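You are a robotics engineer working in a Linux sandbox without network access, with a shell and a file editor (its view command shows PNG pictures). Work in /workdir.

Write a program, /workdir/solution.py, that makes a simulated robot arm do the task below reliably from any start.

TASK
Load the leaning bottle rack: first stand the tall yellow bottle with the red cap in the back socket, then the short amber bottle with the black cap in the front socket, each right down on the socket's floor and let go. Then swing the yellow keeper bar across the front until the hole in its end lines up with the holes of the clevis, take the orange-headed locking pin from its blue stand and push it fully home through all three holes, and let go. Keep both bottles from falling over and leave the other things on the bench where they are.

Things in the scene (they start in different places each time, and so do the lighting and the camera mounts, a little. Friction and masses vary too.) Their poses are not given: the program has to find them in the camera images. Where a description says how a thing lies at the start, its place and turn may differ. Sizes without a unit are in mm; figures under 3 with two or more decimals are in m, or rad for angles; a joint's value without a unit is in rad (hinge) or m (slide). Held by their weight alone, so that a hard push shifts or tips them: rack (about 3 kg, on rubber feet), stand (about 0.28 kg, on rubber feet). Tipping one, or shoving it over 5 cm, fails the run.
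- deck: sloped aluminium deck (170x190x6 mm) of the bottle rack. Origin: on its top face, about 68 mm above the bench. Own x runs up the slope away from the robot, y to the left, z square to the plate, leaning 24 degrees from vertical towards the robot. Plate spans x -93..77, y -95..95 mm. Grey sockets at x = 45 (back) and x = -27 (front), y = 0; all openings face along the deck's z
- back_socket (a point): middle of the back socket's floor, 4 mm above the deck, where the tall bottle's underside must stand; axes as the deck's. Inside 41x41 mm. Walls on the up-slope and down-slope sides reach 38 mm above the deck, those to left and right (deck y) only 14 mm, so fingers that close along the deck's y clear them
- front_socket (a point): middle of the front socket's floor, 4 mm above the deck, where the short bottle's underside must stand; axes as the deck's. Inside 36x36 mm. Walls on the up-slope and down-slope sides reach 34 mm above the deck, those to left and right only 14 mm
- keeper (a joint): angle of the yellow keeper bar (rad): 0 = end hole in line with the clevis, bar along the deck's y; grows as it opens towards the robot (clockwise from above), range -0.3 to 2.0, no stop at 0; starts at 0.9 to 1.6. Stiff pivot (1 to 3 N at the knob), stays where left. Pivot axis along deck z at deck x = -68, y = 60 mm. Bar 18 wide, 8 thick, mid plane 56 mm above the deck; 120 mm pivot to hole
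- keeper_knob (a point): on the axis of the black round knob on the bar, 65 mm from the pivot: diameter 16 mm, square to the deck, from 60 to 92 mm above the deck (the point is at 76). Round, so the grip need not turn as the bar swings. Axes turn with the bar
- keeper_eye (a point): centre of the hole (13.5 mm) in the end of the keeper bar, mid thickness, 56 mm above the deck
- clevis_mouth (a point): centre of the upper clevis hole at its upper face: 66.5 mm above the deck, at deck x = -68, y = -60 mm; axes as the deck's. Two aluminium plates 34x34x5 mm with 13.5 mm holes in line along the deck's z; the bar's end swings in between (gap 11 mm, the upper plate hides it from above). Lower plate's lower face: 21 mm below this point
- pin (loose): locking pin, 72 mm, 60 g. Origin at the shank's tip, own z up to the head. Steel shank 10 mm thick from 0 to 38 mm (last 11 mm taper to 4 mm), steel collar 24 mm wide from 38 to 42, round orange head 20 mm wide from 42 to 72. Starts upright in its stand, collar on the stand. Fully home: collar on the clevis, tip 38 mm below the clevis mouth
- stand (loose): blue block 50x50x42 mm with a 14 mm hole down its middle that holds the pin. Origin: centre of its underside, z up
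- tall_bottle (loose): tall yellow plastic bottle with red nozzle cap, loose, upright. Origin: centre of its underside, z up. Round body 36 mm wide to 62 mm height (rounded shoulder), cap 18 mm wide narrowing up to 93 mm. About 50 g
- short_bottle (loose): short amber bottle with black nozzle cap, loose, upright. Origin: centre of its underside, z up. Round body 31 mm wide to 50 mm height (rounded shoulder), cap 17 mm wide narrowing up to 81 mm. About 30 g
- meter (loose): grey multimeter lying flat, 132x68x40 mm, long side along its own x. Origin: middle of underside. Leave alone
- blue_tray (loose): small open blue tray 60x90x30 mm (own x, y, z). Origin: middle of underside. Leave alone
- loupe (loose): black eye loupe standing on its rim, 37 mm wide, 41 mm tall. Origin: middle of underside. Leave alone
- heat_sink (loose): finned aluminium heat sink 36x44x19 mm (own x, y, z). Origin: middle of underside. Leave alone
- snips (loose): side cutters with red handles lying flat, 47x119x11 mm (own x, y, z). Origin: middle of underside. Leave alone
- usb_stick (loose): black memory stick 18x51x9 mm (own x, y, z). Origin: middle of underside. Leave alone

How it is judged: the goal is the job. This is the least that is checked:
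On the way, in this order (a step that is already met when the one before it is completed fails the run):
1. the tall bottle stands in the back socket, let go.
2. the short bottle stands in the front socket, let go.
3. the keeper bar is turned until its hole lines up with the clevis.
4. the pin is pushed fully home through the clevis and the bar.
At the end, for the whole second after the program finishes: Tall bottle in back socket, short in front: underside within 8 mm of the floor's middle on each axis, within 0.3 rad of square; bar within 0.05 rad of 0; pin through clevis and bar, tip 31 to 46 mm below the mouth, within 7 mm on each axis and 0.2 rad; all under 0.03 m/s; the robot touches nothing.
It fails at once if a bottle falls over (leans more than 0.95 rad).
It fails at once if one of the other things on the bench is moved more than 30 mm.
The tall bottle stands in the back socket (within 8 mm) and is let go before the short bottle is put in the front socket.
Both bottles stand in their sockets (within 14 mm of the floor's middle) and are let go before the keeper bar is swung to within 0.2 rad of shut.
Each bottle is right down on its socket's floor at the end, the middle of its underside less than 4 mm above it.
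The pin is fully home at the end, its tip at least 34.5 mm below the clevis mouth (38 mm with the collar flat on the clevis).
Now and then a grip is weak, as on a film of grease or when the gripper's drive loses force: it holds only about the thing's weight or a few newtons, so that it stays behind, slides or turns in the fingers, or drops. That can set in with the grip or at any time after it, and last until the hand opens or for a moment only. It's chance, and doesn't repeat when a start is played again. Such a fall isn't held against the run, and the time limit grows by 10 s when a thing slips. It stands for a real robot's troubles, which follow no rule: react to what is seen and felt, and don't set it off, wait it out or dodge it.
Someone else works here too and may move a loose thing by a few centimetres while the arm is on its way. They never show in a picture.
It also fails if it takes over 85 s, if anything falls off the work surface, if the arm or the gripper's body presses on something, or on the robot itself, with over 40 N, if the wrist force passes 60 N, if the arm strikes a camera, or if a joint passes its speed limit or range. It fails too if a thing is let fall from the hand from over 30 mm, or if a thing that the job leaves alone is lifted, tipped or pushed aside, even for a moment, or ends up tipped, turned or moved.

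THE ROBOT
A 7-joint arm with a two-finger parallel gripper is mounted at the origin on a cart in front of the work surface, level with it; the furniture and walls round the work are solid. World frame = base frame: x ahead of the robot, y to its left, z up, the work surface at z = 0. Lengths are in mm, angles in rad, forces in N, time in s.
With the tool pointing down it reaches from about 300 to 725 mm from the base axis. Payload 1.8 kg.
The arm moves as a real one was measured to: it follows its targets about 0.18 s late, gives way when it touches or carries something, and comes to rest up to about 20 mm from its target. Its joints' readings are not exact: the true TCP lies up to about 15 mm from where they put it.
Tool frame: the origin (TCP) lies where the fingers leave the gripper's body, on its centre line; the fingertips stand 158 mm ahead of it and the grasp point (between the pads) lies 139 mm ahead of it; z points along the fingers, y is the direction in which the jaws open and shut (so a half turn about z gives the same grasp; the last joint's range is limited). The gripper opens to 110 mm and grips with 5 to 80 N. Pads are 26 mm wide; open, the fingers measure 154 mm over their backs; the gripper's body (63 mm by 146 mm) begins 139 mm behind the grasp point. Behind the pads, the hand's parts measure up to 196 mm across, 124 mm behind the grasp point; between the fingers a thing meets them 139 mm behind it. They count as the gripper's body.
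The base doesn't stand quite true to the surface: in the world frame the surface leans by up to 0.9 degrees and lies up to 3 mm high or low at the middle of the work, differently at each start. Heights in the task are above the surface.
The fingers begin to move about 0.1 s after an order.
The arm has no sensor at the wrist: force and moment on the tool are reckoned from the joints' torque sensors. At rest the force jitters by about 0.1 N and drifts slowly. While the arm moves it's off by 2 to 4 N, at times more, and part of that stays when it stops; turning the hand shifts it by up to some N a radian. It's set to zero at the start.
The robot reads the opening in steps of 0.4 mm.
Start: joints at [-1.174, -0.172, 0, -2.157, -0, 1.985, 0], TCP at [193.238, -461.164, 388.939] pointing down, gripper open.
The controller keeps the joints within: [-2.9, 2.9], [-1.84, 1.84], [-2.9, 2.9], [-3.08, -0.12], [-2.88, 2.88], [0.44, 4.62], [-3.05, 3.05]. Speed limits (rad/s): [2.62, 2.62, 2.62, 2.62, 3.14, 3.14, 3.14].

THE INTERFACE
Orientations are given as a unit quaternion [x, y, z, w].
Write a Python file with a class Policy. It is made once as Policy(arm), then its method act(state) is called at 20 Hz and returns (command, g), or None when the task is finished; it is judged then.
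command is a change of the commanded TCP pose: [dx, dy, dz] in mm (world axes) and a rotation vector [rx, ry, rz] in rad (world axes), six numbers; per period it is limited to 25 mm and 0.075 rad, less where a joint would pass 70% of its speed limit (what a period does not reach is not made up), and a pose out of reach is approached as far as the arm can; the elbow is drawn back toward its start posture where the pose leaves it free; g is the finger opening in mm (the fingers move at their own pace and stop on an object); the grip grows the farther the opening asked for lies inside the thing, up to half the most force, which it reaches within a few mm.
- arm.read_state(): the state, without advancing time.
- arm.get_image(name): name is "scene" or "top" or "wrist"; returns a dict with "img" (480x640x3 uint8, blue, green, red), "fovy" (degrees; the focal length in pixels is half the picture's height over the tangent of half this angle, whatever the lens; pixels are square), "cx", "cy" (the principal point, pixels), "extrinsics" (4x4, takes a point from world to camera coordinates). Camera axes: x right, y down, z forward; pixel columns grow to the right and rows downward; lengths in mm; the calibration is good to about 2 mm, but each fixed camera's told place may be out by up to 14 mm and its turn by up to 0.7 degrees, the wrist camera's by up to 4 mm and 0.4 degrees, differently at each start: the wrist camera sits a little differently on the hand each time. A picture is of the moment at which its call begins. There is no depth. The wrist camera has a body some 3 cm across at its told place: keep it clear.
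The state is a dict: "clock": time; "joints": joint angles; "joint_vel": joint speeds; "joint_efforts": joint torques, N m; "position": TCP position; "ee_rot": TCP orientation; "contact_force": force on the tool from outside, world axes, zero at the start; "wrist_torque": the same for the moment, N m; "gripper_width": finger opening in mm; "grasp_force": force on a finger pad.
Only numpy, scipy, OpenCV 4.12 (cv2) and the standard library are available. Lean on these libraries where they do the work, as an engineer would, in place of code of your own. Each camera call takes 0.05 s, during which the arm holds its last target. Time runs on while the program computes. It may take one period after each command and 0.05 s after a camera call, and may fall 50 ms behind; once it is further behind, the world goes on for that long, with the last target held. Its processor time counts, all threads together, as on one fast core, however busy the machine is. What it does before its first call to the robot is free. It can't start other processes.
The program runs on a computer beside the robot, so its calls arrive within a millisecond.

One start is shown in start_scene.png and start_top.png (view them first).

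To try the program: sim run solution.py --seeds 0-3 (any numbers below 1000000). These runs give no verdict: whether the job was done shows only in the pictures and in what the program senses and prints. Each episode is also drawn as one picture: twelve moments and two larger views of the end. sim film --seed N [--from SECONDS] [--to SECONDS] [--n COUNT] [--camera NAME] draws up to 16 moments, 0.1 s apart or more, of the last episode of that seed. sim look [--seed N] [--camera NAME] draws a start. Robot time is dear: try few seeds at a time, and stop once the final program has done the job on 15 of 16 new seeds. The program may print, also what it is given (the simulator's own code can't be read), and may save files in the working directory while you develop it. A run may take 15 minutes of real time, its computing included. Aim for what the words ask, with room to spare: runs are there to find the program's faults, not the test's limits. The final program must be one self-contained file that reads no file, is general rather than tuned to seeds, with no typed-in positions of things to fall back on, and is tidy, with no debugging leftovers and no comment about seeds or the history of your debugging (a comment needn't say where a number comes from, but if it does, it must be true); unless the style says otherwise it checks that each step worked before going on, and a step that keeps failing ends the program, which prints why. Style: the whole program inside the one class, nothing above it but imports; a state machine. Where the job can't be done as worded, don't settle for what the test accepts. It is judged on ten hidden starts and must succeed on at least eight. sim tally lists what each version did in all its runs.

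View /workdir/start_scene.png

View /workdir/start_top.png

```bash
cd /workdir; ls -la; sim --help; sim run --help; sim look --help; sim film --help; nproc; python3 --version
```

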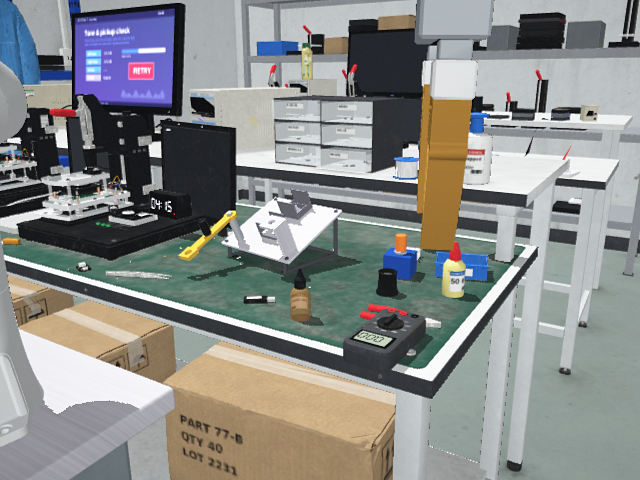

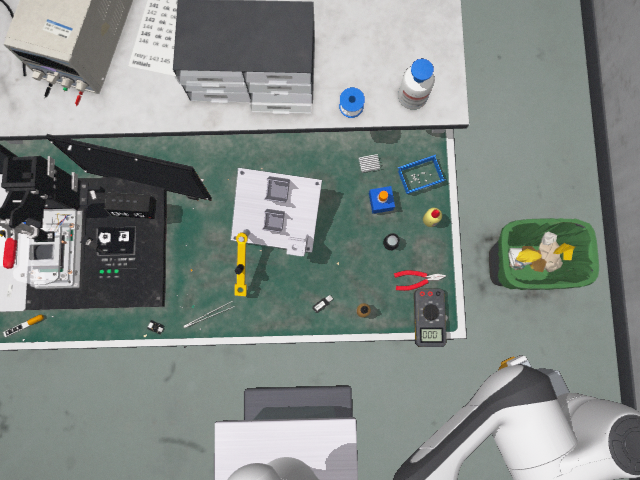

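```text
total 928
drwxr-xr-x  3 agent agent   4096 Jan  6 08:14 .
drwxr-xr-x 23 root  root    4096 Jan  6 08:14 ..
drwxr-xr-x  2 agent agent   4096 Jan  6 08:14 pics
-rw-r--r--  1 agent agent 465818 Jan  1  1970 start_scene.png
-rw-r--r--  1 agent agent 467319 Jan  1  1970 start_top.png
usage: sim [-h] {run,look,film,tally} ...

positional arguments:
  {run,look,film,tally}

options:
  -h, --help            show this help message and exit
usage: sim run [-h] [--seeds SEEDS] [--film] program

positional arguments:
  program

options:
  -h, --help     show this help message and exit
  --seeds SEEDS
  --film
usage: sim look [-h] [--seed SEED] [--camera CAMERA]

options:
  -h, --help       show this help message and exit
  --seed SEED
  --camera CAMERA
usage: sim film [-h] [--seed SEED] [--from START] [--to STOP] [--n N]
                [--camera CAMERA]

options:
  -h, --help       show this help message and exit
  --seed SEED
  --from START
  --to STOP
  --n N
  --camera CAMERA
4
Python 3.13.15
```

```bash
cd /workdir; for s in 0 1 2; do sim look --seed $s; done; sim look --seed 0 --camera wrist; ls pics; python3 -c "import cv2,scipy,numpy;print(cv2.__version__,scipy.__version__,numpy.__version__)"; pip list 2>/dev/null; sim tally
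```

```text
picture: /workdir/pics/look_1.png
picture: /workdir/pics/look_2.png
picture: /workdir/pics/look_3.png
picture: /workdir/pics/look_4.png
look_1.png
look_2.png
look_3.png
look_4.png
4.12.0 1.16.1 2.3.5
no runs yet
```

View /workdir/pics/look_1.png

View /workdir/pics/look_4.png

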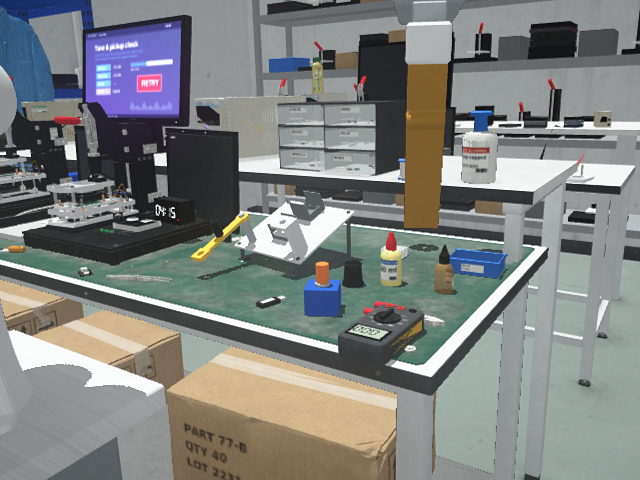

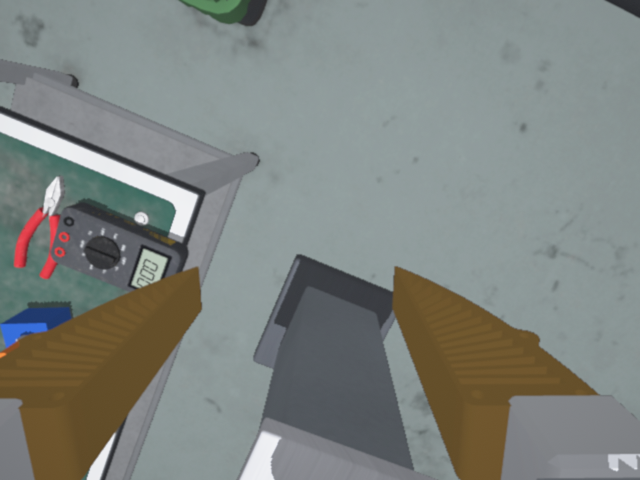

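```bash
cd /workdir; mkdir -p d; cat > probe.py <<'E'
import numpy as np, cv2, pickle, time, os
class Policy:
    def __init__(s, arm):
        s.arm=arm
    def act(s, st):
        d={n:s.arm.get_image(n) for n in ('scene','top','wrist')}
        d['st']=st
        k=len([f for f in os.listdir('/workdir/d') if f.startswith('p0_')])
        pickle.dump(d,open(f'/workdir/d/p0_{os.getpid()}_{int(time.time()*1000)%100000000}.pkl','wb'))
        np.set_printoptions(precision=3,suppress=True)
        print(st)
        for n in ('scene','top','wrist'):
            print(n,{k:v for k,v in d[n].items() if k not in('img','extrinsics')}); print(np.linalg.inv(d[n]['extrinsics']))
        return None
E
time sim run probe.py --seeds 0-7 | head -80; ls d pics
```

```text
seed 0: ran (1.45 s)
  peaks (forces smoothed over 0.04 s; joint_speed as a share of its limit): {'wrist_N': 0.07, 'joint_speed': 0.0}
  printed:
    {'clock': 0.0, 'joints': array([-1.174, -0.161,  0.   , -2.156,  0.   ,  1.985,  0.   ]), 'joint_vel': array([-0.002, -0.001, -0.001, -0.   ,  0.001,  0.003,  0.   ]), 'joint_efforts': array([ -0.094, -28.606,  -0.272,  26.025,   0.747,   2.867,  -0.032]), 'position': array([ 193.537, -461.868,  383.995]), 'ee_rot': array([ 0.833, -0.554, -0.004, -0.003]), 'contact_force': array([0., 0., 0.]), 'wrist_torque': array([-0.004, -0.003, -0.007]), 'grasp_force': 0.0, 'gripper_width': 110.376}
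    scene {'fovy': 46.155931124254884, 'cx': 315.32260034677034, 'cy': 236.285166004909}
    [[   0.54    -0.23     0.81  -248.574]
     [  -0.84    -0.096    0.533 -648.406]
     [  -0.045   -0.968   -0.245  331.269]
     [   0.       0.       0.       1.   ]]
    top {'fovy': 43.65222978632692, 'cx': 320.33382136414315, 'cy': 239.57660459675537}
    [[  -0.003   -0.987    0.16   355.793]
     [  -1.       0.004    0.006  -99.995]
     [  -0.007   -0.16    -0.987 1390.31 ]
     [   0.       0.       0.       1.   ]]
    wrist {'fovy': 60.84880271704351, 'cx': 327.7392838006955, 'cy': 238.6740285785239}
    [[  -0.922   -0.373   -0.1    209.801]
     [  -0.386    0.891    0.238 -545.621]
     [   0.001    0.258   -0.966  446.259]
     [   0.       0.       0.       1.   ]]
seed 1: ran (1.45 s)
  peaks (forces smoothed over 0.04 s; joint_speed as a share of its limit): {'wrist_N': 0.08, 'joint_speed': 0.0}
  printed:
    {'clock': 0.0, 'joints': array([-1.174, -0.161,  0.   , -2.156,  0.   ,  1.985, -0.   ]), 'joint_vel': array([-0.002,  0.   ,  0.002,  0.002,  0.002,  0.001,  0.001]), 'joint_efforts': array([  0.315, -28.695,   0.207,  26.019,   0.786,   2.861,  -0.033]), 'position': array([ 193.534, -461.868,  383.999]), 'ee_rot': array([ 0.833, -0.554, -0.004, -0.003]), 'contact_force': array([0., 0., 0.]), 'wrist_torque': array([ 0.007, -0.015,  0.004]), 'grasp_force': 0.0, 'gripper_width': 110.376}
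    scene {'fovy': 46.155931124254884, 'cx': 315.32260034677034, 'cy': 236.285166004909}
    [[   0.548   -0.224    0.806 -224.896]
     [  -0.836   -0.133    0.532 -624.628]
     [  -0.012   -0.965   -0.26   337.872]
     [   0.       0.       0.       1.   ]]
    top {'fovy': 43.65222978632692, 'cx': 320.33382136414315, 'cy': 239.57660459675537}
    [[  -0.019   -0.992    0.124  362.425]
     [  -1.       0.019   -0.002  -94.927]
     [  -0.      -0.124   -0.992 1378.971]
     [   0.       0.       0.       1.   ]]
    wrist {'fovy': 60.84880271704351, 'cx': 327.7392838006955, 'cy': 238.6740285785239}
    [[  -0.922   -0.373   -0.1    209.8  ]
     [  -0.386    0.891    0.238 -545.62 ]
     [   0.001    0.258   -0.966  446.271]
     [   0.       0.       0.       1.   ]]
seed 2: ran (1.45 s)
  peaks (forces smoothed over 0.04 s; joint_speed as a share of its limit): {'wrist_N': 0.05, 'joint_speed': 0.0}
  printed:
    {'clock': 0.0, 'joints': array([-1.174, -0.161,  0.   , -2.156, -0.   ,  1.985,  0.   ]), 'joint_vel': array([ 0.001,  0.001,  0.001, -0.001,  0.001,  0.   , -0.   ]), 'joint_efforts': array([ -0.192, -28.582,  -0.402,  26.029,   0.746,   2.871,  -0.051]), 'position': array([ 193.546, -461.867,  383.994]), 'ee_rot': array([ 0.833, -0.554, -0.004, -0.003]), 'contact_force': array([0., 0., 0.]), 'wrist_torque': array([ 0.002,  0.009, -0.005]), 'grasp_force': 0.0, 'gripper_width': 110.376}
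    scene {'fovy': 46.155931124254884, 'cx': 315.32260034677034, 'cy': 236.285166004909}
    [[   0.547   -0.213    0.81  -256.761]
     [  -0.837   -0.128    0.532 -642.902]
     [  -0.01    -0.969   -0.249  325.259]
     [   0.       0.       0.       1.   ]]
    top {'fovy': 43.65222978632692, 'cx': 320.33382136414315, 'cy': 239.57660459675537}
    [[  -0.03    -0.986    0.162  334.868]
     [  -0.999    0.033    0.015 -122.123]
     [  -0.02    -0.162   -0.987 1413.205]
     [   0.       0.       0.       1.   ]]
    wrist {'fovy': 60.84880271704351, 'cx': 327.7392838006955, 'cy': 238.6740285785239}
    [[  -0.922   -0.373   -0.1    209.81 ]
     [  -0.386    0.891    0.238 -545.61 ]
     [   0.001    0.258   -0.966  446.27 ]
     [   0.       0.       0.       1.   ]]
seed 3: ran (1.45 s)
  peaks (forces smoothed over 0.04 s; joint_speed as a share of its limit): {'wrist_N': 0.06, 'joint_speed': 0.0}
  printed:
    {'clock': 0.0, 'joints': array([-1.174, -0.161,  0.   , -2.156,  0.   ,  1.985,  0.   ]), 'joint_vel': array([ 0.   ,  0.002, -0.   , -0.001,  0.   , -0.002, -0.   ]), 'joint_efforts': array([ -0.414, -28.869,  -0.668,  25.938,   0.727,   2.848,  -0.027]), 'position': array([ 193.558, -461.857,  384.01 ]), 'ee_rot': array([ 0.833, -0.554, -0.004, -0.003]), 'contact_force': array([0., 0., 0.]), 'wrist_torque': array([-0.004, -0.006, -0.009]), 'grasp_force': 0.0, 'gripper_width': 110.376}
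    scene {'fovy': 46.155931124254884, 'cx': 315.32260034677034, 'cy': 236.285166004909}
    [[   0.571   -0.176    0.802 -248.637]
     [  -0.821   -0.162    0.548 -627.416]
     [   0.034   -0.971   -0.237  321.888]
     [   0.       0.       0.       1.   ]]
    top {'fovy': 43.65222978632692, 'cx': 320.33382136414315, 'cy': 239.57660459675537}
    [[  -0.012   -0.987    0.158  331.998]
     [  -1.       0.013    0.003 -113.405]
     [  -0.004   -0.158   -0.987 1402.179]
     [   0.       0.       0.       1.   ]]
    wrist {'fovy': 60.84880271704351, 'cx': 327.7392838006955, 'cy': 238.6740285785239}
    [[  -0.922   -0.373   -0.1    209.826]
     [  -0.386    0.891    0.237 -545.604]
     [   0.001    0.258   -0.966  446.28 ]
     [   0.       0.       0.       1.   ]]
seed 4: ran (1.45 s)
  peaks (forces smoothed over 0.04 s; joint_speed as a share of its limit): {'wrist_N': 0.06, 'joint_speed': 0.0}
  printed:
    {'clock': 0.0, 'joints': array([-1.174, -0.161,  0.   , -2.156,  0.   ,  1.985, -0.   ]), 'joint_vel': array([-0.001, -0.   , -0.001,  0.   ,  0.001, -0.   ,  0.   ]), 'joint_efforts': array([  0.25 , -28.814,   0.105,  25.98 ,   0.762,   2.869,  -0.055]), 'position': array([ 193.535, -461.868,  384.006]), 'ee_rot': array([ 0.833, -0.554, -0.004, -0.003]), 'contact_force': array([0., 0., 0.]), 'wrist_torque': array([ 0.017, -0.012,  0.018]), 'grasp_force': 0.0, 'gripper_width': 110.376}
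d:
p0_932_23400044.pkl
p0_934_23399760.pkl
p0_936_23399909.pkl
p0_937_23401117.pkl
p0_965_23404717.pkl
p0_968_23404645.pkl
p0_971_23404737.pkl

pics:
look_1.png
look_2.png
look_3.png
look_4.png

real	0m8.414s
user	0m0.025s
sys	0m0.009s
```

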